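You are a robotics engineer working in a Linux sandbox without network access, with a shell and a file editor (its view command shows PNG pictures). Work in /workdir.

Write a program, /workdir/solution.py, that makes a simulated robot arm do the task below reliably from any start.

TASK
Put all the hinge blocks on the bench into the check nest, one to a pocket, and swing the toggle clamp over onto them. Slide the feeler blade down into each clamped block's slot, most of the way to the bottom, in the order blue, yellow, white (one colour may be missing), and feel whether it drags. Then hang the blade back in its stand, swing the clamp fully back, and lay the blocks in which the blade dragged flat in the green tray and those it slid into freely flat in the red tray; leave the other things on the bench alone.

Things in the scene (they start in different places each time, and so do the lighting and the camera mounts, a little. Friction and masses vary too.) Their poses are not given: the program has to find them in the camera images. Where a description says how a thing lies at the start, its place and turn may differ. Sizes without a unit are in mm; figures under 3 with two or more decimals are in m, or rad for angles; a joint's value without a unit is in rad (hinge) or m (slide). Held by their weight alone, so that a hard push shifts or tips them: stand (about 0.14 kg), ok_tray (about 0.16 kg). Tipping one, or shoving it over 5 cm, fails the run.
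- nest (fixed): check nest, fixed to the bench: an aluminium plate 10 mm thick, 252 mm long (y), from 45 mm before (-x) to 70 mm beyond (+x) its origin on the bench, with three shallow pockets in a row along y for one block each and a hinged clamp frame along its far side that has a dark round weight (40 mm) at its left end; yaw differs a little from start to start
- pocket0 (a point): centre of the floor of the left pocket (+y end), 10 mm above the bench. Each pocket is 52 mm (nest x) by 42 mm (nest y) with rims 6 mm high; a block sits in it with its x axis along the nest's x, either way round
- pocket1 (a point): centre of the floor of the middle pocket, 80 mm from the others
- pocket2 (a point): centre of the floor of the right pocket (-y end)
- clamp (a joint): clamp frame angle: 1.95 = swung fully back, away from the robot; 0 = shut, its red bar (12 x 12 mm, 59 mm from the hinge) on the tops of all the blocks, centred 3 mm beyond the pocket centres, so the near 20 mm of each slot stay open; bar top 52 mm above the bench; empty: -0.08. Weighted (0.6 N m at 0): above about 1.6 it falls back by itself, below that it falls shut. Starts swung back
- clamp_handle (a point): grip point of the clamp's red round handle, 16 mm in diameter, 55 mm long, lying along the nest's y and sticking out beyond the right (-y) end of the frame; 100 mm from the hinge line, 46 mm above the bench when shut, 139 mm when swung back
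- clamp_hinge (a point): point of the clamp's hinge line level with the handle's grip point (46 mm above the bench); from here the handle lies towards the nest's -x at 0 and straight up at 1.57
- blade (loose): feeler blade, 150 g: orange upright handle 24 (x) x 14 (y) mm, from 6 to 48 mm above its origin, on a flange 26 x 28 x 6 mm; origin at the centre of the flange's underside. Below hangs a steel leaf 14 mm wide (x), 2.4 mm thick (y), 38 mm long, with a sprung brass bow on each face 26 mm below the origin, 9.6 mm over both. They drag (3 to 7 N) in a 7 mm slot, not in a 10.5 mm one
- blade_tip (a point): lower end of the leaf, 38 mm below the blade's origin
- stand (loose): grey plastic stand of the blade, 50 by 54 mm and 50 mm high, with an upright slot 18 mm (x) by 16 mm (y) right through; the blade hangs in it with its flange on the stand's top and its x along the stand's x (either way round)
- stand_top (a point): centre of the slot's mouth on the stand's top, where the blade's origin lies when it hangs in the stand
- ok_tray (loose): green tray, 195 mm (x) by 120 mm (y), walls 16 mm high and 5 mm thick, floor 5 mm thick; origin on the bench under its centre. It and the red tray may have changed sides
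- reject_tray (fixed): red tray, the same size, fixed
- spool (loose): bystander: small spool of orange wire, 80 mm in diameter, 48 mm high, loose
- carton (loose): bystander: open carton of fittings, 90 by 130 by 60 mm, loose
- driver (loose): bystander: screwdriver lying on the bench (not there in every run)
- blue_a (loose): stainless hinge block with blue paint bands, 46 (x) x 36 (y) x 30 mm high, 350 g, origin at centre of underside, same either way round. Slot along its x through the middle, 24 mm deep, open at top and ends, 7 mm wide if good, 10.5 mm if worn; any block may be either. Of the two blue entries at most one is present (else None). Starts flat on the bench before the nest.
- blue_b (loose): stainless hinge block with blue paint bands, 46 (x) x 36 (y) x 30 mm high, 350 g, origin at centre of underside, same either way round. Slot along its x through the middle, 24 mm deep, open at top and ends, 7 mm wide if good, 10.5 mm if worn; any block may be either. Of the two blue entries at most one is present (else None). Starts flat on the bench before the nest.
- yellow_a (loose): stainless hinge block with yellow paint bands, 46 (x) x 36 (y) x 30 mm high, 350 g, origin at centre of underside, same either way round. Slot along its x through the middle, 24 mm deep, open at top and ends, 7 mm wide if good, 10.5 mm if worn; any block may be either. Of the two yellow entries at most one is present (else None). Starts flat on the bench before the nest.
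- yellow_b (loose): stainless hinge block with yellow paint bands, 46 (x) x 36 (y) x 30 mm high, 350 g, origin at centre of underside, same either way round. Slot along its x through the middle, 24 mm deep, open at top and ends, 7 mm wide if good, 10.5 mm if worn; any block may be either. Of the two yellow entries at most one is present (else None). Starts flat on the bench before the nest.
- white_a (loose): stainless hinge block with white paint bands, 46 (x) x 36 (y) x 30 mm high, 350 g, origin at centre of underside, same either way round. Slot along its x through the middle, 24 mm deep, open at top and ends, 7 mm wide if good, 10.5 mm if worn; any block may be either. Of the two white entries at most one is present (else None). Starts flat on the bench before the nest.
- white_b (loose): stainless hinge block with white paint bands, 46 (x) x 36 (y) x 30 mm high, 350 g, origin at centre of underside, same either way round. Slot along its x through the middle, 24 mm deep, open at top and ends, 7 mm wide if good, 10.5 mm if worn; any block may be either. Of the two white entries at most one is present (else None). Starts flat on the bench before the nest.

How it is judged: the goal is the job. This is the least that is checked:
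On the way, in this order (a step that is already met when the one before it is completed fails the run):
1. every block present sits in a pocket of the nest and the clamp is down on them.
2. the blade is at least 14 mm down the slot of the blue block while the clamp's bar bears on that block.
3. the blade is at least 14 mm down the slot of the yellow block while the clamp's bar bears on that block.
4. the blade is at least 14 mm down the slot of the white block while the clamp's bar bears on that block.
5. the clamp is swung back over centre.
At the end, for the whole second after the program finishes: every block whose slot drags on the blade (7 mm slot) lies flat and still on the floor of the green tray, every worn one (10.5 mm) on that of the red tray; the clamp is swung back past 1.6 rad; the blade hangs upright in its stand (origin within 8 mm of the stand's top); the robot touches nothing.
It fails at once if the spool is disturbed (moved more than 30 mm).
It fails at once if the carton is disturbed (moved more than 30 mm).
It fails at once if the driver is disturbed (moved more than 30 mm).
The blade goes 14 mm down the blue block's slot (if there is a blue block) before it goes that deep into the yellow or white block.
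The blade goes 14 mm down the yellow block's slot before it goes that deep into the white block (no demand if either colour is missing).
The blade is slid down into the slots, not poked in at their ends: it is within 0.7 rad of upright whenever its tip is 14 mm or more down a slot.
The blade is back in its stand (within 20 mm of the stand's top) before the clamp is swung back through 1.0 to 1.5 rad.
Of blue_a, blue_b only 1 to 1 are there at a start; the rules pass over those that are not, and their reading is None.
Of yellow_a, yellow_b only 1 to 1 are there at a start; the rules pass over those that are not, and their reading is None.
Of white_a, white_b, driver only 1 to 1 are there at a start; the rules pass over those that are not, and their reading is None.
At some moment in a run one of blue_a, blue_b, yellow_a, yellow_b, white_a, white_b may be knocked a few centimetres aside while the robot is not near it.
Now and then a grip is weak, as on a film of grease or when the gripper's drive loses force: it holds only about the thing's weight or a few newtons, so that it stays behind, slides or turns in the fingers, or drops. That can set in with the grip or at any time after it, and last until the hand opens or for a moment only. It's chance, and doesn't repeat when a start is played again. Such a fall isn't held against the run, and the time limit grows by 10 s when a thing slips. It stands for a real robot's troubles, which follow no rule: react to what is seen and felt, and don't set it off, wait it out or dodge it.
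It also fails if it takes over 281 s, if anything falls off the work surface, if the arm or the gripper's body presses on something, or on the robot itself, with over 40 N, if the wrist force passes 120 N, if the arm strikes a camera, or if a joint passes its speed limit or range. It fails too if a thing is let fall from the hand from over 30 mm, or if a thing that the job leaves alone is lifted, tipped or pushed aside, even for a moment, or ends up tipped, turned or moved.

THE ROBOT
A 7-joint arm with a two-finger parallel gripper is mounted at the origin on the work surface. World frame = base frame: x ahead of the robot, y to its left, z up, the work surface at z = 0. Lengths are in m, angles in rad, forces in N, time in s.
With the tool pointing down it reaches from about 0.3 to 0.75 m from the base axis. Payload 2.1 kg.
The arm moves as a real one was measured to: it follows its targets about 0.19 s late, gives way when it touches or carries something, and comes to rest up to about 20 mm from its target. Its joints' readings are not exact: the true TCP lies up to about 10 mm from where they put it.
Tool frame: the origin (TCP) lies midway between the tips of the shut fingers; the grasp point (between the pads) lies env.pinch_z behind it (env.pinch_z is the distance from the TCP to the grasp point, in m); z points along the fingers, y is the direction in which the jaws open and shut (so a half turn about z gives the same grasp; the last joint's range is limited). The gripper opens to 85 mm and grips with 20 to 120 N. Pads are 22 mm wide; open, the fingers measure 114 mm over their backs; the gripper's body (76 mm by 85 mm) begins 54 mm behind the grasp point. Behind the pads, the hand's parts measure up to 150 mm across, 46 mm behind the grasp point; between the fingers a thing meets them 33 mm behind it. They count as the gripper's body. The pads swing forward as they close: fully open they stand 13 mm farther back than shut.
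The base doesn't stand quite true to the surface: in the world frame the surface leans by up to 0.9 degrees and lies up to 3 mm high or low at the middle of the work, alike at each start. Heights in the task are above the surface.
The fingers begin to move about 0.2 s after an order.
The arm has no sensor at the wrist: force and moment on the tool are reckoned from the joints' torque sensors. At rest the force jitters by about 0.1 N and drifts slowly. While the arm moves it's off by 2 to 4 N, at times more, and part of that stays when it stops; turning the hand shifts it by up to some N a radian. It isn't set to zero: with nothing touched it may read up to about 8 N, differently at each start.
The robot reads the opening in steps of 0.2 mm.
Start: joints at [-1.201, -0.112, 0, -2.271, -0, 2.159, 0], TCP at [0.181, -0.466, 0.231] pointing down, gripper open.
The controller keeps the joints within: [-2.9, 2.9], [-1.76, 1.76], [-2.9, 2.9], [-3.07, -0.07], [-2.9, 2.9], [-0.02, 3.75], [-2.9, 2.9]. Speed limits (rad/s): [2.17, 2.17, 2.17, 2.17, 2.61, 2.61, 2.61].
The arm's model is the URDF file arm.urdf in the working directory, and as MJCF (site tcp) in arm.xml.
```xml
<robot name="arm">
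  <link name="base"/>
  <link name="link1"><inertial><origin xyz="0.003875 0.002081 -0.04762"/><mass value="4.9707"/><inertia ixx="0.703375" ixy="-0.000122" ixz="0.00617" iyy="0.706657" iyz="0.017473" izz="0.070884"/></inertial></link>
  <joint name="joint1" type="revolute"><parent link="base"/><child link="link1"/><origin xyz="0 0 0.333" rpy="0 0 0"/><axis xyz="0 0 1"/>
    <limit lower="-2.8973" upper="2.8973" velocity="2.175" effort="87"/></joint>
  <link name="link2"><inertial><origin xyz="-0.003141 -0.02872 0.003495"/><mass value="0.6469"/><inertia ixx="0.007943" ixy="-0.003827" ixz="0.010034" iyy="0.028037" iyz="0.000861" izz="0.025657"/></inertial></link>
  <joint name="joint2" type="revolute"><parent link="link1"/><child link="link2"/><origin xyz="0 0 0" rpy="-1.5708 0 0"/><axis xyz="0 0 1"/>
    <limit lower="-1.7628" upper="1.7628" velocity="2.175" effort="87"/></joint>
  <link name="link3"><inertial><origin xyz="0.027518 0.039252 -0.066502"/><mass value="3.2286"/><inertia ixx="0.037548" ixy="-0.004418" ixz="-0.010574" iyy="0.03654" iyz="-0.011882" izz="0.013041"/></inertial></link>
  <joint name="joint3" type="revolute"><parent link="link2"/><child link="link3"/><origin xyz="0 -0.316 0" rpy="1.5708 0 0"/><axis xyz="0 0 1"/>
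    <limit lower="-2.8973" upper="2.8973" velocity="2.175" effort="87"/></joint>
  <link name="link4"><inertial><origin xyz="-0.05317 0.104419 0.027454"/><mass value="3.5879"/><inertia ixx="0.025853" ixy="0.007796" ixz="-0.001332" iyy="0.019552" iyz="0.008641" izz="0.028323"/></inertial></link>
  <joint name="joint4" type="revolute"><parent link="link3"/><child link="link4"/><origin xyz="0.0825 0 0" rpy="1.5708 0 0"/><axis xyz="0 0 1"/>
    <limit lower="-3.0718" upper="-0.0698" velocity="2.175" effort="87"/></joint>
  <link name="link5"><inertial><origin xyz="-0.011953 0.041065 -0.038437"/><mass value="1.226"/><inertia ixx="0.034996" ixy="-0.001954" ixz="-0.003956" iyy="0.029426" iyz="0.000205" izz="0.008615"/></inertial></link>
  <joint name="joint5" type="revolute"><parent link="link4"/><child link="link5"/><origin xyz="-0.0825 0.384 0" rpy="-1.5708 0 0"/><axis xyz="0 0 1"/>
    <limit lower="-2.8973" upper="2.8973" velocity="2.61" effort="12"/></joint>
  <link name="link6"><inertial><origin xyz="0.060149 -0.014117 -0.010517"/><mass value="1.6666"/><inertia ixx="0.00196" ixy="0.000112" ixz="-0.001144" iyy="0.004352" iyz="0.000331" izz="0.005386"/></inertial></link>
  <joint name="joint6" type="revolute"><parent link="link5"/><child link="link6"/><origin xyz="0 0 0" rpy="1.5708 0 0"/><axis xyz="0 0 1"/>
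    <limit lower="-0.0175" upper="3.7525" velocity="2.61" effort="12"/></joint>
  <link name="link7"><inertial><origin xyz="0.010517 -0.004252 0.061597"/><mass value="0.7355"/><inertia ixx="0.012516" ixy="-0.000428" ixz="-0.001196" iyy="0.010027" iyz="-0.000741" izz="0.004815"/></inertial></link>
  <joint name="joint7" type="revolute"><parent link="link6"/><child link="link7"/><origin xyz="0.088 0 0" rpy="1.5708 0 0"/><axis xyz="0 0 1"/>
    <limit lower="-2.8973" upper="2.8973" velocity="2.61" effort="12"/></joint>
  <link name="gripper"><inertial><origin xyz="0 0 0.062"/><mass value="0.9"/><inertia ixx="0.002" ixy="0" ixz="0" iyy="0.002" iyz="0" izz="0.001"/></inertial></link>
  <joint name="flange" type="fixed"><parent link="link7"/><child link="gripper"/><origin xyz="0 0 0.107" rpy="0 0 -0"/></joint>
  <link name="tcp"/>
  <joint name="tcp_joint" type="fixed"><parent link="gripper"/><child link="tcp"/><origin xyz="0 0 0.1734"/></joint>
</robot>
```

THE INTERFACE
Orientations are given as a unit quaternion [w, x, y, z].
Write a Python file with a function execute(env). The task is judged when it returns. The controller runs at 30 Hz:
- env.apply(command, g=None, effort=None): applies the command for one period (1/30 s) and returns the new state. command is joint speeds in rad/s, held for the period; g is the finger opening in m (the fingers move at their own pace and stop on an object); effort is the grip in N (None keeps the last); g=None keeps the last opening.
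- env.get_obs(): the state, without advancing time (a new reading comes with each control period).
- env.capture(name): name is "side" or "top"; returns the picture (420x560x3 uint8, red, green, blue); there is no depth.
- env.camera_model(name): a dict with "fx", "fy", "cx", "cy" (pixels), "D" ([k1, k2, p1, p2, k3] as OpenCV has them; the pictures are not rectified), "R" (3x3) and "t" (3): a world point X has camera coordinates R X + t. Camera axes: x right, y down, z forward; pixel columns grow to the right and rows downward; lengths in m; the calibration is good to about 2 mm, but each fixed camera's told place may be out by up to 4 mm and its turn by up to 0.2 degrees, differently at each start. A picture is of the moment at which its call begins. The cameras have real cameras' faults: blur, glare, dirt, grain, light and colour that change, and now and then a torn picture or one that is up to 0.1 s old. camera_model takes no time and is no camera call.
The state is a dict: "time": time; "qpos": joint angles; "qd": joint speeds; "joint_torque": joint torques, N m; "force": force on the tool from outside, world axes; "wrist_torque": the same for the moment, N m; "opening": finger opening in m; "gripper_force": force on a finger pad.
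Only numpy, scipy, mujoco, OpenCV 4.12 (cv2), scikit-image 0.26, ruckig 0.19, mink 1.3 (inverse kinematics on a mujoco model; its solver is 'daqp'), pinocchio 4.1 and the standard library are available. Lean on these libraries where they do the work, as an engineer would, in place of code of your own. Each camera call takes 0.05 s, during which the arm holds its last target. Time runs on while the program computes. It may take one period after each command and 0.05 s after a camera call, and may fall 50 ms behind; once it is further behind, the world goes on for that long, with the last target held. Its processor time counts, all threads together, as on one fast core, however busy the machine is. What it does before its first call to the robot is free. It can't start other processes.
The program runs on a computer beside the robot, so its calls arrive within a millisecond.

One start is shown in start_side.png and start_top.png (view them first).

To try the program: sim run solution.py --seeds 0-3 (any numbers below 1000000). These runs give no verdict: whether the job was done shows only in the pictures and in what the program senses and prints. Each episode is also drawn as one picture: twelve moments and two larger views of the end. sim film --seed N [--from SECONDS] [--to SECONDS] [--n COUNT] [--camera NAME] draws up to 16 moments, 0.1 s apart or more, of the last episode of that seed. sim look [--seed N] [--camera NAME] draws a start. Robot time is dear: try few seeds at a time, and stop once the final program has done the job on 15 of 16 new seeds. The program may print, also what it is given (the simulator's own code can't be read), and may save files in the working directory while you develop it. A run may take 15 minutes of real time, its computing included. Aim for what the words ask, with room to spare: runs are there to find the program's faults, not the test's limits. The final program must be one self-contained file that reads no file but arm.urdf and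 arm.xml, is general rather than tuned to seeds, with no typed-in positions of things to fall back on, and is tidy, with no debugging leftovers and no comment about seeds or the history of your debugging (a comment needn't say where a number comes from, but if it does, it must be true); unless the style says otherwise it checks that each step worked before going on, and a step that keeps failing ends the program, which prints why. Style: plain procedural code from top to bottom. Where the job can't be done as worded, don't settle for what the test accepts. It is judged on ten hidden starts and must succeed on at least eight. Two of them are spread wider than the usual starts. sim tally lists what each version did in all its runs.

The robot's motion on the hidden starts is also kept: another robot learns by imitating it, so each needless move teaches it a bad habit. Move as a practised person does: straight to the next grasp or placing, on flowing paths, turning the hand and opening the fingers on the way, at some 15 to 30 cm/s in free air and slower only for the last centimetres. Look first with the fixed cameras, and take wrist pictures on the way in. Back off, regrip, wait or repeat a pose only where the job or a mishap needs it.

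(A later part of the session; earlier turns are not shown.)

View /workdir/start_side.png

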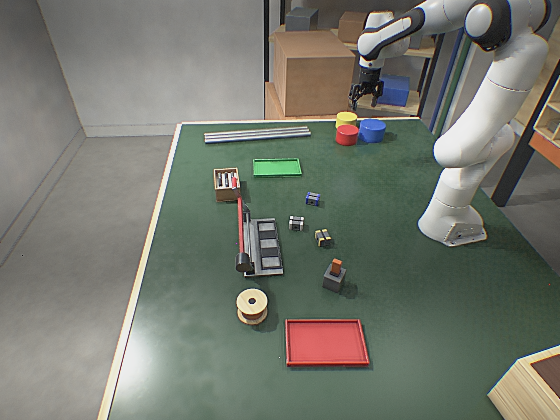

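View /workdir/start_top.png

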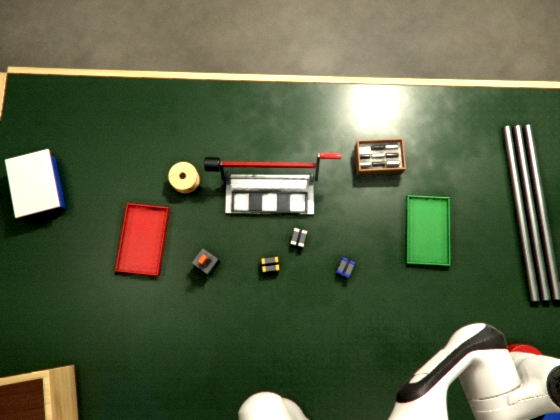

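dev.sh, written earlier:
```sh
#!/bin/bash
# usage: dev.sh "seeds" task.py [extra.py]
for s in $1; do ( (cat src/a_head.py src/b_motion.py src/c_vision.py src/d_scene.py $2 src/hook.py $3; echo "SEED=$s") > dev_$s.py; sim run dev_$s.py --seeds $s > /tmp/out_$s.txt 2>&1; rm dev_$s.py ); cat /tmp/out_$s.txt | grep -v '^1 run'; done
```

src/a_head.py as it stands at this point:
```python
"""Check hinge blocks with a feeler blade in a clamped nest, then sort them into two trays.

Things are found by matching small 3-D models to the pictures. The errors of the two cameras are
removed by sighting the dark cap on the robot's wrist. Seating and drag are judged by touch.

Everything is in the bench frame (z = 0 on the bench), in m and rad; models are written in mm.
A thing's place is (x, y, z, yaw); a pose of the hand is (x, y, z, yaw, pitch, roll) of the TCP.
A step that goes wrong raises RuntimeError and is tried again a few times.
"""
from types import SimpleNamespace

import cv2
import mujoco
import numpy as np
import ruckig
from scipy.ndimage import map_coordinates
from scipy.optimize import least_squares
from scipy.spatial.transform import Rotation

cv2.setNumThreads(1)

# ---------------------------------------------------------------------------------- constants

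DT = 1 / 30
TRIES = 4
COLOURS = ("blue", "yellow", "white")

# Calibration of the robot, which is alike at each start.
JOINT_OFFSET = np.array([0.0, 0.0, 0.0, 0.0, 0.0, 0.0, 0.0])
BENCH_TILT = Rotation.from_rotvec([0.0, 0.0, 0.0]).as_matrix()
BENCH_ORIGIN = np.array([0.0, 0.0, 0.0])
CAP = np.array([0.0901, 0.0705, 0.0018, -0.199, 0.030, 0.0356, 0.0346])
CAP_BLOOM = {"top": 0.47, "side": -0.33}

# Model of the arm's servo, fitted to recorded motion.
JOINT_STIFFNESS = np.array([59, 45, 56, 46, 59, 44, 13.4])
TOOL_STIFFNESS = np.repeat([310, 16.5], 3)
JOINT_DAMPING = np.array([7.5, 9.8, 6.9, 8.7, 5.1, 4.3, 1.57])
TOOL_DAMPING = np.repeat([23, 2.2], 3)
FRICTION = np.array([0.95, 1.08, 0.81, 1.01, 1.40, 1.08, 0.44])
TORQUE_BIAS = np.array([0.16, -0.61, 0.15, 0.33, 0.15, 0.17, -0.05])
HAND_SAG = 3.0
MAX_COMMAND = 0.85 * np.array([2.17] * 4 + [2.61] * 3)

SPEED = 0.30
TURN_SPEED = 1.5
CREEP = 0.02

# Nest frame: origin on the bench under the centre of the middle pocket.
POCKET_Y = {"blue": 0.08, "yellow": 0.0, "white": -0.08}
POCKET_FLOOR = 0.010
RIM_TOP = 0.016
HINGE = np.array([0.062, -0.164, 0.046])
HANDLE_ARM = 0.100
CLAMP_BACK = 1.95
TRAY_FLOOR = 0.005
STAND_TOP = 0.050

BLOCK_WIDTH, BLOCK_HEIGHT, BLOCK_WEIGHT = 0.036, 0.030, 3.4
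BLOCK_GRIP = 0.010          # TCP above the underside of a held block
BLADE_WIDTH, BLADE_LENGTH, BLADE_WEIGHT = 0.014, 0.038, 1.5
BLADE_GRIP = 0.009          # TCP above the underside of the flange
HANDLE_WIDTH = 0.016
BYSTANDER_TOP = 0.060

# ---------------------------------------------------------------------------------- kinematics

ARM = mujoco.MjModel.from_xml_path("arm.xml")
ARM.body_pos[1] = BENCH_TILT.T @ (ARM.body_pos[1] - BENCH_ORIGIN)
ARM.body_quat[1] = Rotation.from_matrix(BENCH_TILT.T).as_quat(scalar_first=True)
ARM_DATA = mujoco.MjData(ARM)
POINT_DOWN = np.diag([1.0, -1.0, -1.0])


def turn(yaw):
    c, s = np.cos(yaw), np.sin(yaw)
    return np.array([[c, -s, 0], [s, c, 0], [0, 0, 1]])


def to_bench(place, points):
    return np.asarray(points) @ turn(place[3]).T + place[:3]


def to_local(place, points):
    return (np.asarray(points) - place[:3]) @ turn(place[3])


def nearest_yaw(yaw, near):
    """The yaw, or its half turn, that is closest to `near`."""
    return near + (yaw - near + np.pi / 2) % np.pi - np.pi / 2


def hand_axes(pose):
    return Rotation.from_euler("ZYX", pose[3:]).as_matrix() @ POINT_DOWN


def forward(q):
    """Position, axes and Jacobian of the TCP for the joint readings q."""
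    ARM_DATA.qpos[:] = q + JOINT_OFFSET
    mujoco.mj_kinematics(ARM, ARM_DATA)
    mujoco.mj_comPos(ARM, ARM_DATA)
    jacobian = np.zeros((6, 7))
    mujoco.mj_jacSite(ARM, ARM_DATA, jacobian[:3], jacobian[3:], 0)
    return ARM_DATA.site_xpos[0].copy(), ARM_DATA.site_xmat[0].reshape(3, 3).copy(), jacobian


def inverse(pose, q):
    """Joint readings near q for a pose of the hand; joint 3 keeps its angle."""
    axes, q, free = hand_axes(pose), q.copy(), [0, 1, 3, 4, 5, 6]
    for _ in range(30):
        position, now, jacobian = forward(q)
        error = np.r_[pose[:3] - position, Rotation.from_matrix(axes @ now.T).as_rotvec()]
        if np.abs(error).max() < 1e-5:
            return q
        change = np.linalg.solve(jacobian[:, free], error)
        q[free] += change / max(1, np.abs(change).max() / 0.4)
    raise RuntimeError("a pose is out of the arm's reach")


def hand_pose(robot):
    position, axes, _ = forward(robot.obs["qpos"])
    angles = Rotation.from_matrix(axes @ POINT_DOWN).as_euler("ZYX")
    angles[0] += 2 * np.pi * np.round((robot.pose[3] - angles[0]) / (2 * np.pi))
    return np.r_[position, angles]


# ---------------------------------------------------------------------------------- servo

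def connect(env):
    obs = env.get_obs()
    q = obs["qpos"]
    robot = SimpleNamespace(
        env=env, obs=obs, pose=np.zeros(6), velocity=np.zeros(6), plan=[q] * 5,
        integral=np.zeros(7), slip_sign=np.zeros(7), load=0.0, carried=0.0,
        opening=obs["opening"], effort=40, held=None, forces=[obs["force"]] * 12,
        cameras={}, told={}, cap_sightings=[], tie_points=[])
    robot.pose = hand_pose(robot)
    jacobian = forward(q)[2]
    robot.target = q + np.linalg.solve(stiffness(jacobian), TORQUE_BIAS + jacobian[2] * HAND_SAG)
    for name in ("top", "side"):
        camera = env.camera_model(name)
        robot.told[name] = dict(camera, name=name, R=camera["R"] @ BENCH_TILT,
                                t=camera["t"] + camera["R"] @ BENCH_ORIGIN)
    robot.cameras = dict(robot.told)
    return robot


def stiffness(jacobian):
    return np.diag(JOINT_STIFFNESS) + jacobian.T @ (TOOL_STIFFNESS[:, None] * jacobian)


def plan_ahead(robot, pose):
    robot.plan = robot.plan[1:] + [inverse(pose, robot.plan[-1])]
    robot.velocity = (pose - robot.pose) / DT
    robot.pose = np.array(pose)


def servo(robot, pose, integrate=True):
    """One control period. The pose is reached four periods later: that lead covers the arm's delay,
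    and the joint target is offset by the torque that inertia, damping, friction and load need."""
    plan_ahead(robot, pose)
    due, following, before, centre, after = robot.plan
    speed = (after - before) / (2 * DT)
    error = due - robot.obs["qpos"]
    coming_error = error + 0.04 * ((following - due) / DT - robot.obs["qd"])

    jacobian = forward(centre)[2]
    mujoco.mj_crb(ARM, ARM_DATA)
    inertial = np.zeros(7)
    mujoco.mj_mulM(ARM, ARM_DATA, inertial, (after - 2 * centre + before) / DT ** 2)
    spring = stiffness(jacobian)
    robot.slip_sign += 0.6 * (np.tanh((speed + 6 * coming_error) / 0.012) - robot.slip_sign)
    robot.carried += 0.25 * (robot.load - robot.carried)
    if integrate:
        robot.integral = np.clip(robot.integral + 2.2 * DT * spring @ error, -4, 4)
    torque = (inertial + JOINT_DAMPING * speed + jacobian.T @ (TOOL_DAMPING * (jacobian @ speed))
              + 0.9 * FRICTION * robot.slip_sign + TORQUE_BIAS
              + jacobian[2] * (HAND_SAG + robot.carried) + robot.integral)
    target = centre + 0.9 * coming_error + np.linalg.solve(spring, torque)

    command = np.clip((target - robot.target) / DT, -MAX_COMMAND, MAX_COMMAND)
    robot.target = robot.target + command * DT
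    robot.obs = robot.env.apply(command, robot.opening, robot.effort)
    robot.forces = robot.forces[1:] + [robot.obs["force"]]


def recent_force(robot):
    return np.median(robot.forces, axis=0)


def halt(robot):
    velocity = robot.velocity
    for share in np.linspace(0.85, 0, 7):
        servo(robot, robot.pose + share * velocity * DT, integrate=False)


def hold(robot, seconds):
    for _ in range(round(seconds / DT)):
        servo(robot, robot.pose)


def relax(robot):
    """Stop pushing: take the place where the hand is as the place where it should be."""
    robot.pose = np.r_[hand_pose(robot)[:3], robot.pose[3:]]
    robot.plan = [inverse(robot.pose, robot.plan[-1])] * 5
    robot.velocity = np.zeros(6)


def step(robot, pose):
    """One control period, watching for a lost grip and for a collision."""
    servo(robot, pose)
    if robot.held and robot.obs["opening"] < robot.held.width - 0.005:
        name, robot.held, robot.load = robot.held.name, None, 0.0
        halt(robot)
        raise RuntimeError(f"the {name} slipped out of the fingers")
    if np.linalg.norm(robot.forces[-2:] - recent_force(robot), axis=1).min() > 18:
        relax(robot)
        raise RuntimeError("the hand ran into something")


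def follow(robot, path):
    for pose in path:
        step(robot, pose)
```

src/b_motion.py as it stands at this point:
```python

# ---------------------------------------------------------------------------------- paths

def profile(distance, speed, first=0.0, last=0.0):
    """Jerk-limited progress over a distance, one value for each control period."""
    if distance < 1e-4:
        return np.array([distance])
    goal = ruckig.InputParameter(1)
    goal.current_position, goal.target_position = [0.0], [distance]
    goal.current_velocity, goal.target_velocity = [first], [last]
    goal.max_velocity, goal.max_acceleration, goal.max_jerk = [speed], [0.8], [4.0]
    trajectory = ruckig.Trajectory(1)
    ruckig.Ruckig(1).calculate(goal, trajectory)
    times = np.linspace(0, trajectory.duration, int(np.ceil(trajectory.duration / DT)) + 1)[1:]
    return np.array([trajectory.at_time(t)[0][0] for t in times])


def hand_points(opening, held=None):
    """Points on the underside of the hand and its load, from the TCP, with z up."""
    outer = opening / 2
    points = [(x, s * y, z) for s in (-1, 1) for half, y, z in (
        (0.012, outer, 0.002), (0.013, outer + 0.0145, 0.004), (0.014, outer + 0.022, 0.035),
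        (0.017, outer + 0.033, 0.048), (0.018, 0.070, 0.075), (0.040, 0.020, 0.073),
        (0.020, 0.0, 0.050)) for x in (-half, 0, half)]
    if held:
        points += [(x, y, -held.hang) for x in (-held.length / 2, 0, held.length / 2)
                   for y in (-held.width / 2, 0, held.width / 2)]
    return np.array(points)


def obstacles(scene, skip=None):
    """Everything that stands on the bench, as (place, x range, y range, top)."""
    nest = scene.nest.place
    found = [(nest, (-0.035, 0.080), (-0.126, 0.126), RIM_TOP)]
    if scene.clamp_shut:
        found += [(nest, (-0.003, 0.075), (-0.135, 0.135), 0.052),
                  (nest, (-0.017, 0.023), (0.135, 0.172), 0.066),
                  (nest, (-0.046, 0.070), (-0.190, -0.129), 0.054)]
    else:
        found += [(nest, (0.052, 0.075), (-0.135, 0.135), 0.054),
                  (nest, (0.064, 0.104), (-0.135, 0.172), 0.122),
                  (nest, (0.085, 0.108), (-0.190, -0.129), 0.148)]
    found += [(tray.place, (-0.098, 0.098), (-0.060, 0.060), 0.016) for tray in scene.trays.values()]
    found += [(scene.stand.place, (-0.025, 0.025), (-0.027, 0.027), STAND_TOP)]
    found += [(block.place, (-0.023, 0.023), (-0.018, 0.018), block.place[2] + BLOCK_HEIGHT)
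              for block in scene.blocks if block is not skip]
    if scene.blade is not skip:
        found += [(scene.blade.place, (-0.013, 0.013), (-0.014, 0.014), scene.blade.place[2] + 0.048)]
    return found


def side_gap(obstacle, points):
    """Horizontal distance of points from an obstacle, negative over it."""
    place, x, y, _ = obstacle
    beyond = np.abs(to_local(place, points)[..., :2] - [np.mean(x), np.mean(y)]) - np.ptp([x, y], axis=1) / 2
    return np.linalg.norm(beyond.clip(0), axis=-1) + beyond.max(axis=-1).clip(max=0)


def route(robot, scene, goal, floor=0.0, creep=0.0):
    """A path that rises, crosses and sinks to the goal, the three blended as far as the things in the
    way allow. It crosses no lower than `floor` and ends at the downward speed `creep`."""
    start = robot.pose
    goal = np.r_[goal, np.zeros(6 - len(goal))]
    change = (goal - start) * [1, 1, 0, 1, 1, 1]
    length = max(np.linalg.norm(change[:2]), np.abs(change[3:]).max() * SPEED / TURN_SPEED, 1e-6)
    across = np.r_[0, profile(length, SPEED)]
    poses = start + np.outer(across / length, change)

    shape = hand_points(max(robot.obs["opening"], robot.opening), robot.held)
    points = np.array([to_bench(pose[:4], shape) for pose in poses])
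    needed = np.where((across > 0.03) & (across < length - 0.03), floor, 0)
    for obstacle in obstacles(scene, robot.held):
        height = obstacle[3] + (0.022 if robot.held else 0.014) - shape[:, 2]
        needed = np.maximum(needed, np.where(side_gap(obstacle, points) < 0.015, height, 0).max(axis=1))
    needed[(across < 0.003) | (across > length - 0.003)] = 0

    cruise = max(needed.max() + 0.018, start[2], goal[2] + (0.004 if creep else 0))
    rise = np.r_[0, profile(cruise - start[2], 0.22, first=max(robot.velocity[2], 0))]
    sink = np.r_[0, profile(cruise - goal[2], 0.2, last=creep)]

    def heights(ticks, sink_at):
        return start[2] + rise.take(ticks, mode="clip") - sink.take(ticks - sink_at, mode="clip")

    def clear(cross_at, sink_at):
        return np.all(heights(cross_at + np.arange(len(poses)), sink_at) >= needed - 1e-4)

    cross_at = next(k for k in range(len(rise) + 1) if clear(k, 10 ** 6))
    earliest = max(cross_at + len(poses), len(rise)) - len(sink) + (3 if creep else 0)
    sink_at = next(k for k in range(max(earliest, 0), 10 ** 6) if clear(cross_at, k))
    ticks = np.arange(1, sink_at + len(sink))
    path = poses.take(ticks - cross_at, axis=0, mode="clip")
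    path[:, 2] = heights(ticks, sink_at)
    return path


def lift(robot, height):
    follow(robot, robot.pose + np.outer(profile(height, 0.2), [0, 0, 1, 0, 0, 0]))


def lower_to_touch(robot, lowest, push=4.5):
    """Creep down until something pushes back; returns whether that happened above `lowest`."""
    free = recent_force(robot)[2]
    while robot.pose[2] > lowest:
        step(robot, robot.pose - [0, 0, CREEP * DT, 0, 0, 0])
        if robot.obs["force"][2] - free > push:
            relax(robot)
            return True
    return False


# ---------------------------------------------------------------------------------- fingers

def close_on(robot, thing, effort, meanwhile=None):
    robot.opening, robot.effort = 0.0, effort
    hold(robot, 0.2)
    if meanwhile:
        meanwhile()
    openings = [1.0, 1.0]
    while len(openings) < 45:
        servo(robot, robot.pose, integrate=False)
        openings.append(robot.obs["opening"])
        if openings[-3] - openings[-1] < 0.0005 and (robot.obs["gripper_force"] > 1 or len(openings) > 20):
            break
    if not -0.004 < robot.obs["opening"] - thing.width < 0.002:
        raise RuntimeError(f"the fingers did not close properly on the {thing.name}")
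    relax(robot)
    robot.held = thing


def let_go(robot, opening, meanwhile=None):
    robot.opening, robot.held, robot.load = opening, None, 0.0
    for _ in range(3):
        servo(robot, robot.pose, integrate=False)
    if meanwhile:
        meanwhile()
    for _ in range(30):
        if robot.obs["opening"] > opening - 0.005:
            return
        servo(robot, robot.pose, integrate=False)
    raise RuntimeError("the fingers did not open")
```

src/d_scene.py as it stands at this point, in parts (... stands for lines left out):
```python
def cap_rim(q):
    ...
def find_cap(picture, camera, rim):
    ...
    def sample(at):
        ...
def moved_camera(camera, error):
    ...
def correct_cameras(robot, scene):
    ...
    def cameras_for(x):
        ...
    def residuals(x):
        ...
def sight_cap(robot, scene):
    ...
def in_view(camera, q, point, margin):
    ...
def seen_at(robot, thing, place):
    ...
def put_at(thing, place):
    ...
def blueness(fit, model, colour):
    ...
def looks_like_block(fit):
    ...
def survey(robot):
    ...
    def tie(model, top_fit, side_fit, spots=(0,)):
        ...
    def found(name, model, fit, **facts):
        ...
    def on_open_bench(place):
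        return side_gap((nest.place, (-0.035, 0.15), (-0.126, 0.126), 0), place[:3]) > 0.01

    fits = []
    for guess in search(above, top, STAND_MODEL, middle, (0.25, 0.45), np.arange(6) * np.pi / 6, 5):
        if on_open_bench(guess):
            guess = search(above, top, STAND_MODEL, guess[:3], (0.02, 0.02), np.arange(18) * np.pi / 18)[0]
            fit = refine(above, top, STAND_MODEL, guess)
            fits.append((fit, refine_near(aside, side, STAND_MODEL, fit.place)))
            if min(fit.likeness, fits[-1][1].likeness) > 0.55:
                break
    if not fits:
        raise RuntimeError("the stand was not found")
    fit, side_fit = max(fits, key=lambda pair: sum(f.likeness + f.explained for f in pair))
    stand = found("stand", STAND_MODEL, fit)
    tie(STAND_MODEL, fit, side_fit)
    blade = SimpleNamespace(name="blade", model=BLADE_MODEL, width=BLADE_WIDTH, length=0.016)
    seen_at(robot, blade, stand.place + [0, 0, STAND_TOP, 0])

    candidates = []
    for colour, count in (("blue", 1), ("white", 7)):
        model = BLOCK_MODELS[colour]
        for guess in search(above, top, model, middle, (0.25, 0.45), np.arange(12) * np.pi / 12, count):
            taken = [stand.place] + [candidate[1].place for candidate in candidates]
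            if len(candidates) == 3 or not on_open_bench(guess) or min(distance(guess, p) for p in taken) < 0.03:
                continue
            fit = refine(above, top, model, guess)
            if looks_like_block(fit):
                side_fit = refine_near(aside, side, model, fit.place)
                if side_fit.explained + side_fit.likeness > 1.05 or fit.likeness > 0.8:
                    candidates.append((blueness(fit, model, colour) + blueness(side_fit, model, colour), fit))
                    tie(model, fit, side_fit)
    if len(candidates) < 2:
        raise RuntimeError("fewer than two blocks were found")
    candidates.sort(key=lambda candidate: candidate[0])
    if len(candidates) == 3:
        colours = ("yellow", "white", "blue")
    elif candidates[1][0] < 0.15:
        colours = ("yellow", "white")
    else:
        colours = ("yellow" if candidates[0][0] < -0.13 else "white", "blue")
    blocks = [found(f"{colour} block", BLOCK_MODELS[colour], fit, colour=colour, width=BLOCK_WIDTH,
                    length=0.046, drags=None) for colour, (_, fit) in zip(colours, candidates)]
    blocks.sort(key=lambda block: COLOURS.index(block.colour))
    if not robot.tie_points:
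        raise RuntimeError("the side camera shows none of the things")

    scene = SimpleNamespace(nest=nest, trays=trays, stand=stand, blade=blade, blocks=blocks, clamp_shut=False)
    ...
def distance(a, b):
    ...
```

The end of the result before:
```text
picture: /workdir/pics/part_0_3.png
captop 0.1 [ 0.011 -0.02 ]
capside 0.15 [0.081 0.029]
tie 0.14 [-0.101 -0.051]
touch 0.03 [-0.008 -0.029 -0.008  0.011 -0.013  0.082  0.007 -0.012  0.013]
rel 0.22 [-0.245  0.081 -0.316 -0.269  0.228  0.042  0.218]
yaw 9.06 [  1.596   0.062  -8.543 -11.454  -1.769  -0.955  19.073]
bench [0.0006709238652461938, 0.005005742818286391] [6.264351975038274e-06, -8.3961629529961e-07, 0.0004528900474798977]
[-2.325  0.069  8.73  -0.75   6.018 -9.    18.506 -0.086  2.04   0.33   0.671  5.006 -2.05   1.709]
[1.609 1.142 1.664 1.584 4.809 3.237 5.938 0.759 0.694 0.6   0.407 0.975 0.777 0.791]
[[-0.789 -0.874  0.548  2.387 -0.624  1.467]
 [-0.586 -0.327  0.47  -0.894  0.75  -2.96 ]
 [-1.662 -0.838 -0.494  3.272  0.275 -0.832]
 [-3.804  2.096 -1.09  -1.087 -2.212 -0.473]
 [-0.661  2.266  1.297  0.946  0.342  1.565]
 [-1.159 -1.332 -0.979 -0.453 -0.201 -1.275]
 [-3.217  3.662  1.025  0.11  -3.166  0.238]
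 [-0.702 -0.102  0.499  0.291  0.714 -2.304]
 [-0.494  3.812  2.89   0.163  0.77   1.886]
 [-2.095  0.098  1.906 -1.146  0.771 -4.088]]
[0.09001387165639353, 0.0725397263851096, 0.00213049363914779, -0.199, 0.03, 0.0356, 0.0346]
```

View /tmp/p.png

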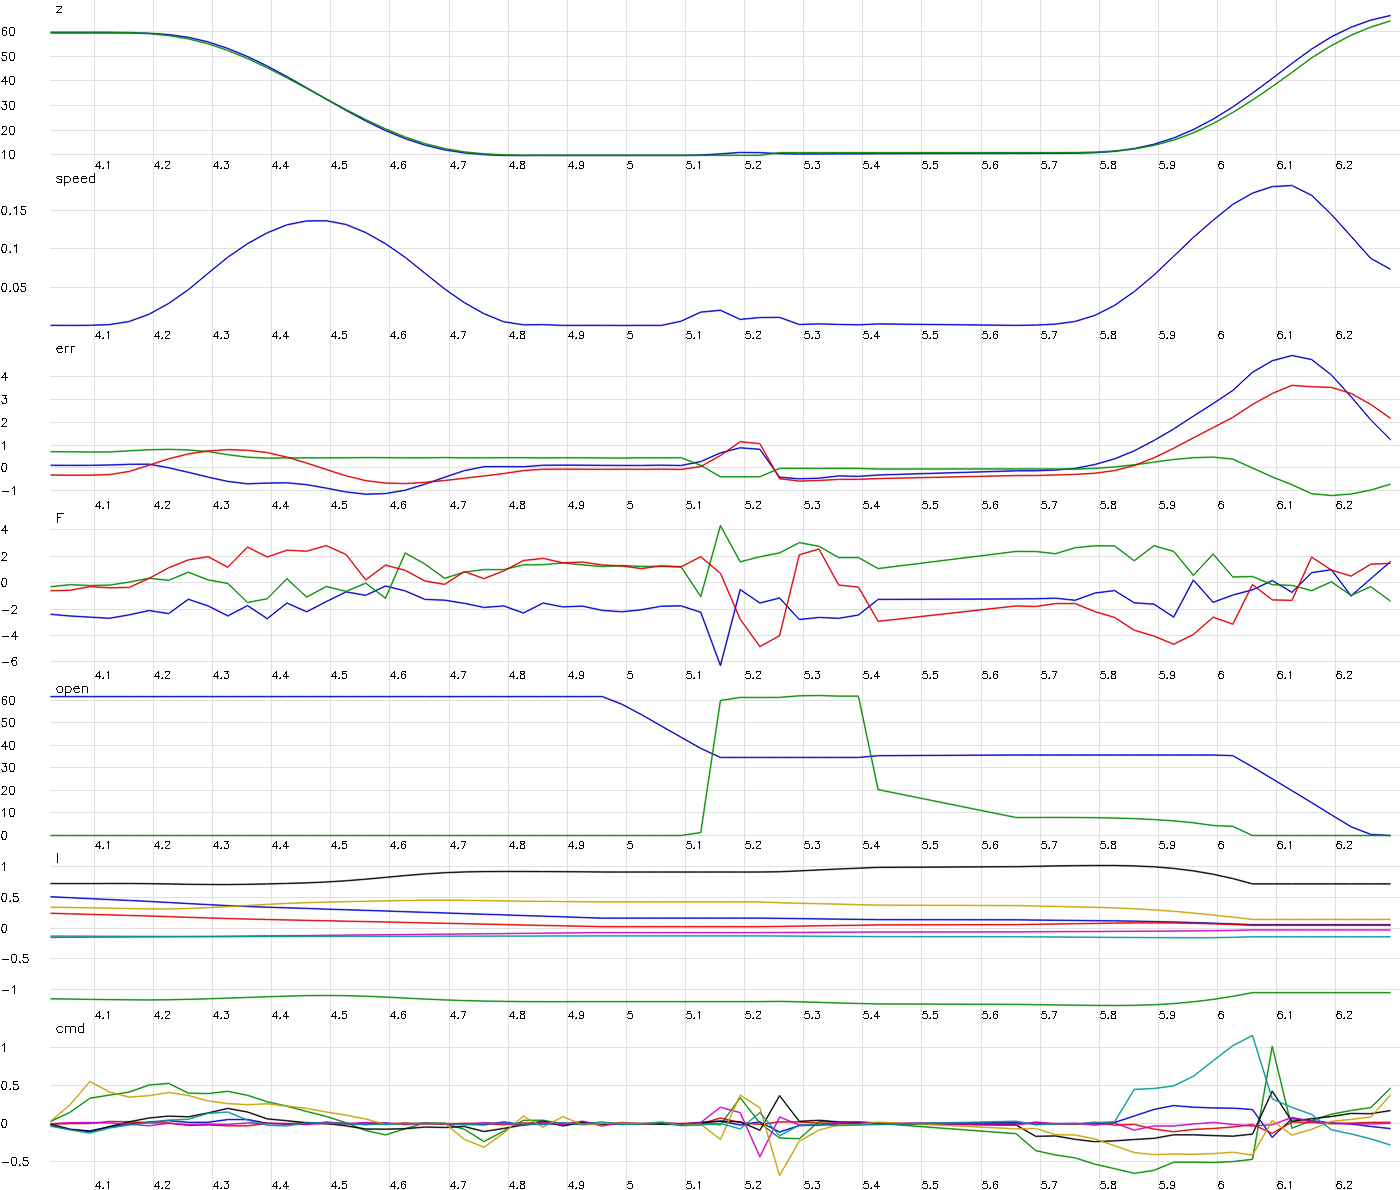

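```bash
cd /workdir; cat > sub.py <<'E'
def sub(f,a,b):
    f='src/'+f+'.py'; s=open(f).read(); assert s.count(a)==1,(s.count(a),a); open(f,'w').write(s.replace(a,b))
E
python3 - <<'E'
from sub import sub
sub('a_head','np.array([0.0, 0.0, 0.0, 0.0, 0.0, 0.0, 0.0])','np.array([-2.3, 0.07, 8.7, -0.75, 6.0, -9.0, 18.5]) / 1000')
sub('a_head','from_rotvec([0.0, 0.0, 0.0])','from_rotvec([0.0007, 0.0050, 0.0])')
sub('a_head','BENCH_ORIGIN = np.array([0.0, 0.0, 0.0])','BENCH_ORIGIN = np.array([0.0, 0.0, 0.00045])')
sub('a_head','0.0901, 0.0705, 0.0018','0.0900, 0.0725, 0.0021')
sub('a_head','''    servo(robot, pose)
    if robot.held and''','''    servo(robot, pose, integrate)
    if robot.held and''')
sub('a_head','def step(robot, pose):','def step(robot, pose, integrate=True):')
sub('b_motion','''    relax(robot)
    robot.held = thing
''','''    relax(robot)
    thing.shift = -to_local(robot.pose[:4], thing.place[:3])[0]
    thing.hang = robot.pose[2] - thing.place[2]
    robot.held, robot.load = thing, thing.weight
''')
sub('b_motion','(x, y, -held.hang)','(x, y, -held.hang - held.below)')
sub('d_scene','width=BLADE_WIDTH, length=0.016)','width=BLADE_WIDTH, length=0.016,\n                            below=BLADE_LENGTH, weight=BLADE_WEIGHT)')
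sub('d_scene','length=0.046, drags=None)','length=0.046, below=0.0, weight=BLOCK_WEIGHT, drags=None, lost=False)\n             ')
E
cat > src/e_task.py <<'E'

# ---------------------------------------------------------------------------------- looking again

def pocket_of(scene, block):
    nest = scene.nest.place
    return np.r_[to_bench(nest, [0, POCKET_Y[block.colour], POCKET_FLOOR]), nest[3]]


def is_seated(scene, block):
    pocket = pocket_of(scene, block)
    askew = abs(nearest_yaw(block.place[3] - pocket[3], 0))
    return np.abs(to_local(pocket, block.place[:3])[:2]).max() < 0.0038 and askew < 0.15


def tray_for(scene, block):
    return scene.trays["green" if block.drags else "red"]


def is_sorted(scene, block):
    local = to_local(tray_for(scene, block).place, to_bench(block.place, block.model.quads))
    return np.all(np.abs(local[..., :2]) < [0.0935, 0.056])


def ground_under(scene, place):
    """Height of the surface on which a block at this place would lie."""
    x, y, _ = to_local(scene.nest.place, place[:3])
    if abs(x) < 0.004 and min(abs(y - middle) for middle in POCKET_Y.values()) < 0.004:
        return POCKET_FLOOR
    if -0.04 < x < 0.08 and abs(y) < 0.13:
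        return RIM_TOP - 0.002
    for tray in scene.trays.values():
        if np.all(np.abs(to_local(tray.place, place[:3])[:2]) < [0.0975, 0.06]):
            return TRAY_FLOOR
    return 0.0


def camera_for(robot, scene, q, block):
    """A camera that has a free view of the block with the arm at q, or None."""
    point = block.place[:3] + block.model.mark
    for name, camera in robot.cameras.items():
        handle = scene.stand.place[:3] + [0, 0, 0.07] - point
        ray = (eye(camera) - point) / np.linalg.norm(eye(camera) - point)
        behind_stand = handle @ ray > 0 and np.linalg.norm(np.cross(handle, ray)) < 0.04
        if in_view(camera, q, point, 0.02) and not behind_stand:
            return name
    return None


def is_in_place(robot, block, name, picture):
    """Whether the picture shows the block where it is thought to be."""
    fit = refine_near(picture, robot.cameras[name], block.model, block.place, 0.008)
    turned = abs(fit.place[3] - block.place[3])
    print("   in place?", block.name, name, ((fit.place - block.place) * 1e3).round(1), round(fit.explained, 2), round(fit.likeness, 2))  # DEV
    return fit.explained > 0.7 and fit.likeness > 0.15 and distance(fit.place, block.place) < 0.005 and turned < 0.2


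def clear_the_view(robot, scene, point, margin):
    """Move the hand the shortest way that lets the top camera see round a point."""
    camera, q = robot.cameras["top"], robot.plan[-1]
    if in_view(camera, q, point, margin):
        return
    spots = [np.r_[radius * np.cos(a), radius * np.sin(a), 0.14, robot.pose[3], 0, 0]
             for radius in (0.33, 0.42) for a in np.linspace(-1.2, 1.2, 17)]
    spots.sort(key=lambda spot: distance(spot, robot.pose))
    for spot in spots:
        spot[3] = np.clip(spot[3], *(np.arctan2(spot[1], spot[0]) + np.array([-2.3, 2.3])))
    spot = next((spot for spot in spots if in_view(camera, inverse(spot, q), point, margin)), spots[-1])
    follow(robot, route(robot, scene, spot, floor=BYSTANDER_TOP + 0.02))
    hold(robot, 0.15)


def find_block(robot, scene, block):
    """Find a block that is not where it was thought to be."""
    for margin in (0.07, 0.2):
        clear_the_view(robot, scene, block.place[:3], margin)
        picture, camera = photograph(robot, "top", 3), robot.cameras["top"]
        others = [thing.place for thing in [scene.stand, *scene.blocks] if thing is not block]
        fits = []
        for guess in search(picture, camera, block.model, block.place[:3], (margin + 0.05,) * 2,
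                            np.arange(12) * np.pi / 12, 5):
            if min(distance(guess, place) for place in others) > 0.025:
                guess[2] = ground_under(scene, guess)
                fit = refine(picture, camera, block.model, guess)
                fit.place[2] = ground_under(scene, fit.place)
                fits.append(refine(picture, camera, block.model, fit.place))
        print("   find", [(f.place.round(3), round(f.explained, 2), round(f.likeness, 2)) for f in fits])  # DEV
        fits = [fit for fit in fits if looks_like_block(fit)]
        if fits:
            seen_at(robot, block, max(fits, key=lambda fit: fit.likeness).place)
            block.lost = False
            return
    raise RuntimeError(f"the {block.name} is nowhere to be seen lying flat")


def confirm_blocks(robot, scene):
    """Look at every block from where the hand is; those not seen in their places are marked lost."""
    pictures = {}
    for block in scene.blocks:
        name = camera_for(robot, scene, robot.obs["qpos"], block)
        if name:
            if name not in pictures:
                pictures[name] = photograph(robot, name)
            block.lost = not (is_in_place(robot, block, name, pictures[name])
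                              or is_in_place(robot, block, name, photograph(robot, name, 3)))


# ---------------------------------------------------------------------------------- blocks

def plan_grasp(scene, thing, height, near_yaw, openings, shifts=(0.0,)):
    """The grasp across a thing's y that keeps clear of its neighbours: pose, opening, gap."""
    yaw = nearest_yaw(thing.place[3], near_yaw)
    around = [obstacle for obstacle in obstacles(scene, thing) if obstacle[3] > thing.place[2] + height - 0.002]
    options = []
    for shift in shifts:
        pose = np.r_[to_bench(thing.place, [shift, 0, height]), yaw]
        for opening in openings:
            points = to_bench(pose, hand_points(opening))
            gap = min(np.where(points[:, 2] < obstacle[3] + 0.003, side_gap(obstacle, points), 1).min()
                      for obstacle in around)
            if gap > 0.006:
                return pose, opening, gap
            options.append((pose, opening, gap))
    return max(options, key=lambda option: option[2])


def block_grasp(scene, block, near_yaw):
    return plan_grasp(scene, block, BLOCK_GRIP, near_yaw, (0.056, 0.050, 0.044), (0.0, 0.005, -0.005, 0.01, -0.01))


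def approach_block(robot, scene, block, near_yaw):
    """Bring the open hand round a block, with a last look at it on the way in."""
    pose, robot.opening, _ = block_grasp(scene, block, near_yaw)
    floor = BYSTANDER_TOP + 0.015 if block.drags is not None else 0.0
    if not robot.cap_sightings:
        follow(robot, route(robot, scene, pose + [0, 0, 0.07, 0], floor))
        hold(robot, 0.13)
        sight_cap(robot, scene)
        pose, robot.opening, _ = block_grasp(scene, block, near_yaw)
    path = route(robot, scene, pose, floor)

    q, name, look_at = robot.plan[-1], None, 0
    for look_at in range(len(path) - 10, -1, -3):
        q = inverse(path[max(look_at - 3, 0)], q)
        name = camera_for(robot, scene, q, block)
        if name:
            break
    follow(robot, path[:look_at])
    if name:
        if not is_in_place(robot, block, name, photograph(robot, name)):
            halt(robot)
            block.lost = True
            raise RuntimeError(f"the {block.name} has moved")
        plan_ahead(robot, path[look_at])
        look_at += 1
    follow(robot, path[look_at:])


def pick_block(robot, scene, block, near_yaw):
    approach_block(robot, scene, block, near_yaw)
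    block.lost = True
    close_on(robot, block, 60, lambda: sight_cap(robot, scene))


def set_down(robot, scene, block, place, above, floor=0.0):
    """Carry the held block to a place and lower it from `above` until it touches. Returns how much
    higher than expected it touched."""
    goal = np.r_[to_bench(place, [block.shift, 0, block.hang]), place[3]]
    try:
        follow(robot, route(robot, scene, goal + [0, 0, above, 0], floor, CREEP))
        touched = lower_to_touch(robot, goal[2] - 0.015)
    finally:
        put_at(block, np.r_[to_bench(robot.pose[:4], [-block.shift, 0, 0])[:2], place[2], robot.pose[3]])
    if not touched:
        raise RuntimeError(f"the {block.name} did not touch down")
    return robot.pose[2] - goal[2]


def move_to_pocket(robot, scene, block):
    if block.lost and not robot.held:
        find_block(robot, scene, block)
        if is_seated(scene, block):
            return
    if not robot.held:
        pick_block(robot, scene, block, scene.nest.place[3])
    high = set_down(robot, scene, block, pocket_of(scene, block), 0.010)
    print("   seat", block.name, round(high * 1e3, 1), round(block.shift * 1e3, 1))  # DEV
    let_go(robot, 0.056, lambda: sight_cap(robot, scene))
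    block.lost = abs(high) > 0.0025
    if block.lost:
        find_block(robot, scene, block)
        if not is_seated(scene, block):
            raise RuntimeError(f"the {block.name} did not go into its pocket")


def free_spot(scene, block):
    """A place in the block's tray: the middle, else the end nearer the robot, else the far end."""
    tray = tray_for(scene, block)
    place = np.r_[tray.place[:3], nearest_yaw(tray.place[3], 0)]
    spots = [np.r_[to_bench(place, [x, 0, TRAY_FLOOR]), place[3]] for x in (0.0, -0.057, 0.057)]
    return max(spots, key=lambda spot: min([0.052] + [distance(spot, other.place)
                                                       for other in scene.blocks if other is not block]))


def move_to_tray(robot, scene, block):
    if block.lost and not robot.held:
        find_block(robot, scene, block)
        if is_sorted(scene, block):
            return
    spot = free_spot(scene, block)
    if not robot.held:
        pick_block(robot, scene, block, spot[3])
    high = set_down(robot, scene, block, spot, 0.008, BYSTANDER_TOP + 0.012 + block.hang)
    print("   tray", block.name, round(high * 1e3, 1), round(block.shift * 1e3, 1))  # DEV
    let_go(robot, 0.056)
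    block.lost = abs(high) > 0.004


# ---------------------------------------------------------------------------------- clamp

def handle_pose(robot, scene, angle, yaw, radius=HANDLE_ARM):
    point = HINGE + radius * np.array([-np.cos(angle), 0, np.sin(angle)]) - [0, 0, robot.env.pinch_z]
    return np.r_[to_bench(scene.nest.place, point), yaw, 0, 0]


def clamp_looks_shut(robot, scene):
    picture, redness = photograph(robot, "side"), []
    for angle in (0, CLAMP_BACK):
        bar = [HINGE * [1, 0, 1] + [-0.059 * np.cos(angle), y, 0.059 * np.sin(angle)] for y in np.linspace(-0.1, 0.1, 21)]
        u, v = np.rint(project(robot.cameras["side"], to_bench(scene.nest.place, bar))).astype(int).T
        redness.append(np.mean(picture[v, u, 0] - picture[v, u, 1]))
    print("   redness", redness)  # DEV
    return redness[0] > redness[1]


def swing_clamp(robot, scene, shut):
    """Take the clamp by its handle and swing it shut or back. The hand stays upright, so the round
    handle turns between the pads, and gives way along the lever."""
    if scene.clamp_unsure:
        hold(robot, 0.5)
        scene.clamp_shut, scene.clamp_unsure = clamp_looks_shut(robot, scene), False
    if scene.clamp_shut == shut:
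        return
    start, end = (CLAMP_BACK, 0.06) if shut else (0.0, CLAMP_BACK - 0.04)
    yaw = nearest_yaw(scene.nest.place[3] + np.pi / 2, (robot.pose[3] + scene.stand_yaw * shut) / 2)
    pose = handle_pose(robot, scene, start, yaw)
    path = route(robot, scene, pose, BYSTANDER_TOP + 0.015)
    follow(robot, path[:len(path) // 2])
    robot.opening = 0.045
    follow(robot, path[len(path) // 2:])

    if shut:
        confirm_blocks(robot, scene)
        if any(block.lost for block in scene.blocks):
            return
    handle = SimpleNamespace(name="clamp handle", place=pose[:4], width=HANDLE_WIDTH, weight=0.0)
    scene.clamp_unsure = True
    close_on(robot, handle, 20)

    radius = HANDLE_ARM
    offset = robot.pose - pose
    arc = profile(abs(end - start) * HANDLE_ARM, 0.16, last=CREEP if shut else 0) / HANDLE_ARM
    for k, angle in enumerate(start + np.sign(end - start) * arc):
        arm = to_local(scene.nest.place, hand_pose(robot)[:3]) + [0, 0, robot.env.pinch_z] - HINGE
        radius += 0.15 * (np.hypot(arm[0], arm[2]) - radius)
        robot.load = 6.0 * np.cos(angle) ** 2 * (angle < 1.6)
        step(robot, handle_pose(robot, scene, angle, yaw, radius) + offset * 0.8 ** k)
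    if shut and not lower_to_touch(robot, handle_pose(robot, scene, -0.15, yaw)[2], 4.0):
        raise RuntimeError("the clamp did not come down on the blocks")
    print("   clamp", round(radius, 4), ((robot.pose - handle_pose(robot, scene, 0 if shut else end, yaw)) * 1e3).round(1))  # DEV
    let_go(robot, 0.045)
    scene.clamp_shut, scene.clamp_unsure = clamp_looks_shut(robot, scene), False
    if scene.clamp_shut != shut:
        raise RuntimeError("the clamp did not stay where it was swung")


# ---------------------------------------------------------------------------------- blade

def slide(robot, distance_up, speed, last=0.0, give=False):
    """Move the blade straight up or down; with `give` the hand yields across the leaf. Returns the
    hand's height and the upward force at each period, and whether the way was free."""
    sign, top, free, trace = np.sign(distance_up), robot.pose[2], recent_force(robot)[2], []
    for done in profile(abs(distance_up), speed, max(sign * robot.velocity[2], 0), last):
        pose, now = robot.pose.copy(), hand_pose(robot)
        pose[2] = top + sign * done
        if give:
            across = turn(pose[3])[:, 1]
            pose[:3] += 0.3 * across * (across @ (now - pose)[:3])
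        step(robot, pose)
        trace.append((hand_pose(robot)[2], robot.obs["force"][2]))
        if sign < 0 and robot.obs["force"][2] - free > 12:
            relax(robot)
            return np.array(trace), False
    return np.array(trace), True


def take_blade(robot, scene):
    blade = scene.blade
    pose, robot.opening, _ = plan_grasp(scene, blade, BLADE_GRIP, scene.nest.place[3], (0.040,))
    follow(robot, route(robot, scene, pose))
    close_on(robot, blade, 60, lambda: sight_cap(robot, scene))
    scene.blade_home = robot.pose.copy()
    slide(robot, BLADE_LENGTH, 0.08, last=0.08)


def feel_slot(robot, scene, block):
    blade = scene.blade
    if not robot.held:
        take_blade(robot, scene)
    place = np.r_[block.place[:3], nearest_yaw(block.place[3], scene.nest.place[3])]
    along = -0.014 - to_local(scene.nest.place, place[:3])[0] / 2
    mouth = np.r_[to_bench(place, [along + blade.shift, 0, BLOCK_HEIGHT + BLADE_LENGTH + blade.hang]), place[3]]
    follow(robot, route(robot, scene, mouth + [0, 0, 0.008, 0], creep=CREEP))
    entry, free = slide(robot, -0.014, CREEP, last=CREEP)
    if not free:
        raise RuntimeError(f"the blade did not enter the slot of the {block.name}")
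    down, free = slide(robot, -0.015, CREEP, give=True)
    hold(robot, 0.1)
    photograph(robot, "side")  # DEV
    up, _ = slide(robot, 0.022, 0.03, last=0.03, give=True)
    down = np.vstack([entry, down])

    def drag(trace):
        depth = mouth[2] - trace[:, 0]
        return np.median(trace[(depth > 0.014) & (depth < 0.0195), 1]) - np.median(trace[(depth > -0.003) & (depth < 0.007), 1])

    print("   drag", block.name, drag(down).round(2), drag(up).round(2), (mouth[2] - down[:, 0].min()).round(4))  # DEV
    block.drags = (drag(down) - drag(up)) / 2 > 1.7


def hang_blade(robot, scene):
    home = scene.blade_home
    follow(robot, route(robot, scene, home + [0, 0, BLADE_LENGTH + 0.008, 0, 0, 0], creep=0.04))
    _, free = slide(robot, -BLADE_LENGTH - 0.003, 0.05, last=CREEP)
    if not (free and lower_to_touch(robot, home[2] - 0.008)):
        raise RuntimeError("the blade did not go into its stand")
    print("   hung", ((robot.pose - home) * 1e3).round(1))  # DEV
    let_go(robot, 0.040)


# ---------------------------------------------------------------------------------- the job

def attempt(robot, scene, action, *arguments):
    for _ in range(TRIES):
        try:
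            return action(robot, scene, *arguments)
        except RuntimeError as trouble:
            print(f"{trouble}")
            last = trouble
            if not robot.held:
                let_go(robot, 0.056)
            lift(robot, 0.02)
    raise RuntimeError(f"{last}, {TRIES} times over")


def next_to_load(robot, scene, waiting):
    """The nearest of the blocks that the fingers can get round."""
    def cost(block):
        gap = block_grasp(scene, block, scene.nest.place[3])[2]
        return distance(block.place, robot.pose) + 200 * max(0, 0.006 - gap)
    return min(waiting, key=cost)


def do_job(robot):
    scene = survey(robot)
    scene.clamp_unsure = False
    scene.stand_yaw = nearest_yaw(scene.stand.place[3], scene.nest.place[3])
    print("blocks found:", ", ".join(block.colour for block in scene.blocks))

    for _ in range(TRIES):
        waiting = [block for block in scene.blocks if block.lost or not is_seated(scene, block)]
        while waiting:
            block = next_to_load(robot, scene, waiting)
            attempt(robot, scene, move_to_pocket, block)
            waiting = [other for other in waiting if other is not block]
        attempt(robot, scene, swing_clamp, True)
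        if scene.clamp_shut:
            break
    else:
        raise RuntimeError("the blocks would not stay in their pockets")

    for block in scene.blocks:
        attempt(robot, scene, feel_slot, block)
        print(f"{block.name}: the blade", "drags" if block.drags else "slides freely")
    attempt(robot, scene, hang_blade)
    attempt(robot, scene, swing_clamp, False)

    for _ in range(TRIES):
        waiting = [block for block in scene.blocks if block.lost or not is_sorted(scene, block)]
        if not waiting:
            return
        while waiting:
            block = min(waiting, key=lambda block: distance(block.place, robot.pose))
            attempt(robot, scene, move_to_tray, block)
            waiting = [other for other in waiting if other is not block]
        if robot.pose[2] < 0.1:
            lift(robot, 0.11 - robot.pose[2])
            hold(robot, 0.13)
        confirm_blocks(robot, scene)
    raise RuntimeError("the blocks would not stay in their trays")


def execute(env):
    robot = connect(env)
    try:
        do_job(robot)
        print("done")
    except RuntimeError as trouble:
        print(f"stopped: {trouble}")
E
./dev.sh "0 1" src/e_task.py
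```

```text
seed 0: ran (69.92 s, 1.02 s of it while the program computed)
  peaks (forces smoothed over 0.04 s; joint_speed as a share of its limit): {'wrist_N': 12.57, 'joint_speed': 0.61}
  printed:
    numpy/_core/fromnumeric.py:3860: RuntimeWarning: Mean of empty slice.
      return _methods._mean(a, axis=axis, dtype=dtype,
    numpy/_core/_methods.py:144: RuntimeWarning: invalid value encountered in scalar divide
      ret = ret.dtype.type(ret / rcount)
    [0.0] blocks found: blue, yellow, white
    [7.0]    seat yellow block -0.3 1.1
    [8.5]    in place? blue block side [-0.1 -0.2  0.  -0.7] 0.94 0.76
    [11.6]    seat blue block 3.2 0.5
    [13.7]    find [(array([ 0.578,  0.032,  0.01 , -0.135]), np.float64(0.88), np.float64(0.65)), (array([ 0.572,  0.057,  0.014, -0.137]), np.float64(0.79), np.float64(0.37)), (array([ 0.618, -0.01 ,  0.014, -0.106]), np.float64(0.81), np.float64(0.37))]
    [15.2]    in place? white block side [-0.2 -0.3  0.   7.4] 0.93 0.88
    [18.5]    seat white block -0.3 0.4
    [21.1]    in place? blue block top [ 0.   0.2 -0.  -2.6] 0.89 0.66
    [21.1]    in place? yellow block side [-1.   0.7 -0.  15.2] 0.86 0.7
    [21.1]    in place? white block side [  0.9   1.3   0.  -10.1] 0.85 0.74
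    [23.2]    clamp 0.1029 [ 0.5  1.2 15.1  0.   0.   0. ]
    [23.6]    redness [np.float32(109.57107), np.float32(-22.081171)]
    [31.6]    drag blue block nan nan 0.0129
    [31.6] blue block: the blade slides freely
    [35.5]    drag yellow block 7.83 nan 0.0141
    [35.5] yellow block: the blade slides freely
    [39.4]    drag white block -0.71 0.06 0.0203
    [39.4] white block: the blade slides freely
    [42.7]    hung [-0.4  0.2  1.7  0.   0.   0. ]
    [47.9]    clamp 0.1131 [ 4.3 -0.5 12.3  0.   0.   0. ]
    [48.3]    redness [np.float32(-4.373758), np.float32(101.985016)]
    [49.9]    in place? white block side [  0.9   1.3   0.  -12.6] 0.86 0.75
    [53.7]    tray white block -0.0 0.6
    [56.0]    in place? yellow block side [-1.   0.8  0.  13.8] 0.85 0.7
    [60.2]    tray yellow block -0.2 0.6
    [62.9]    in place? blue block side [-2.4  1.3  0.   8.4] 0.82 0.61
    [67.1]    tray blue block 0.0 0.6
    [68.5]    in place? blue block side [ 0.3 -0.   0.  15.5] 0.78 0.46
    [68.5]    in place? yellow block side [  0.   -0.6   0.  -12.8] 0.84 0.43
    [68.5]    in place? white block side [3.  0.7 0.  2.1] 0.84 0.62
    [68.5] done
seed 0 drawn, picture: /workdir/pics/film_35_0.png
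seed 1: ran (65.98 s, 0.92 s of it while the program computed)
  peaks (forces smoothed over 0.04 s; joint_speed as a share of its limit): {'wrist_N': 13.84, 'joint_speed': 0.63}
  printed:
    numpy/_core/fromnumeric.py:3860: RuntimeWarning: Mean of empty slice.
      return _methods._mean(a, axis=axis, dtype=dtype,
    numpy/_core/_methods.py:144: RuntimeWarning: invalid value encountered in scalar divide
      ret = ret.dtype.type(ret / rcount)
    [0.0] blocks found: blue, yellow, white
    [7.2]    seat yellow block -0.5 -0.6
    [8.4]    in place? blue block side [-0.1  0.1  0.  -3.1] 0.91 0.8
    [11.5]    seat blue block -0.4 -0.0
    [12.7]    in place? white block side [-0.8 -1.2  0.  -3.9] 0.97 0.68
    [16.0]    seat white block -0.4 0.1
    [18.6]    in place? blue block top [-0.3  0.7  0.   5.7] 0.92 0.7
    [18.6]    in place? yellow block side [ 0.9  1.1  0.  11.6] 0.94 0.8
    [18.6]    in place? white block side [ -0.8   0.6   0.  -11. ] 0.93 0.84
    [20.8]    clamp 0.1037 [-0.8  1.3 15.1  0.   0.   0. ]
    [21.2]    redness [np.float32(114.18788), np.float32(-13.240758)]
    [28.6]    drag blue block 0.07 -0.46 0.0205
    [28.6] blue block: the blade slides freely
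    [32.5]    drag yellow block 0.57 -0.39 0.0203
    [32.5] yellow block: the blade slides freely
    [36.3]    drag white block nan nan 0.012
    [36.3] white block: the blade slides freely
    [39.5]    hung [-0.1  0.7 -0.1  0.   0.   0. ]
    [44.4]    clamp 0.1129 [ 4.3  0.5 12.2  0.   0.   0. ]
    [44.8]    redness [np.float32(-8.105678), np.float32(105.879684)]
    [46.5]    in place? white block side [-0.9  0.6  0.  -9.9] 0.94 0.84
    [50.7]    tray white block 0.1 0.4
    [52.4]    in place? blue block top [-0.4  0.6  0.   2.1] 0.9 0.72
    [56.6]    tray blue block -0.0 -0.0
    [58.5]    in place? yellow block top [ 1.6  3.2  0.  -3.6] 0.88 0.77
    [63.1]    tray yellow block 0.2 0.2
    [64.5]    in place? blue block side [ -0.2   0.5   0.  -11.1] 0.88 0.54
    [64.5] done
seed 1 drawn, picture: /workdir/pics/film_36_1.png
```

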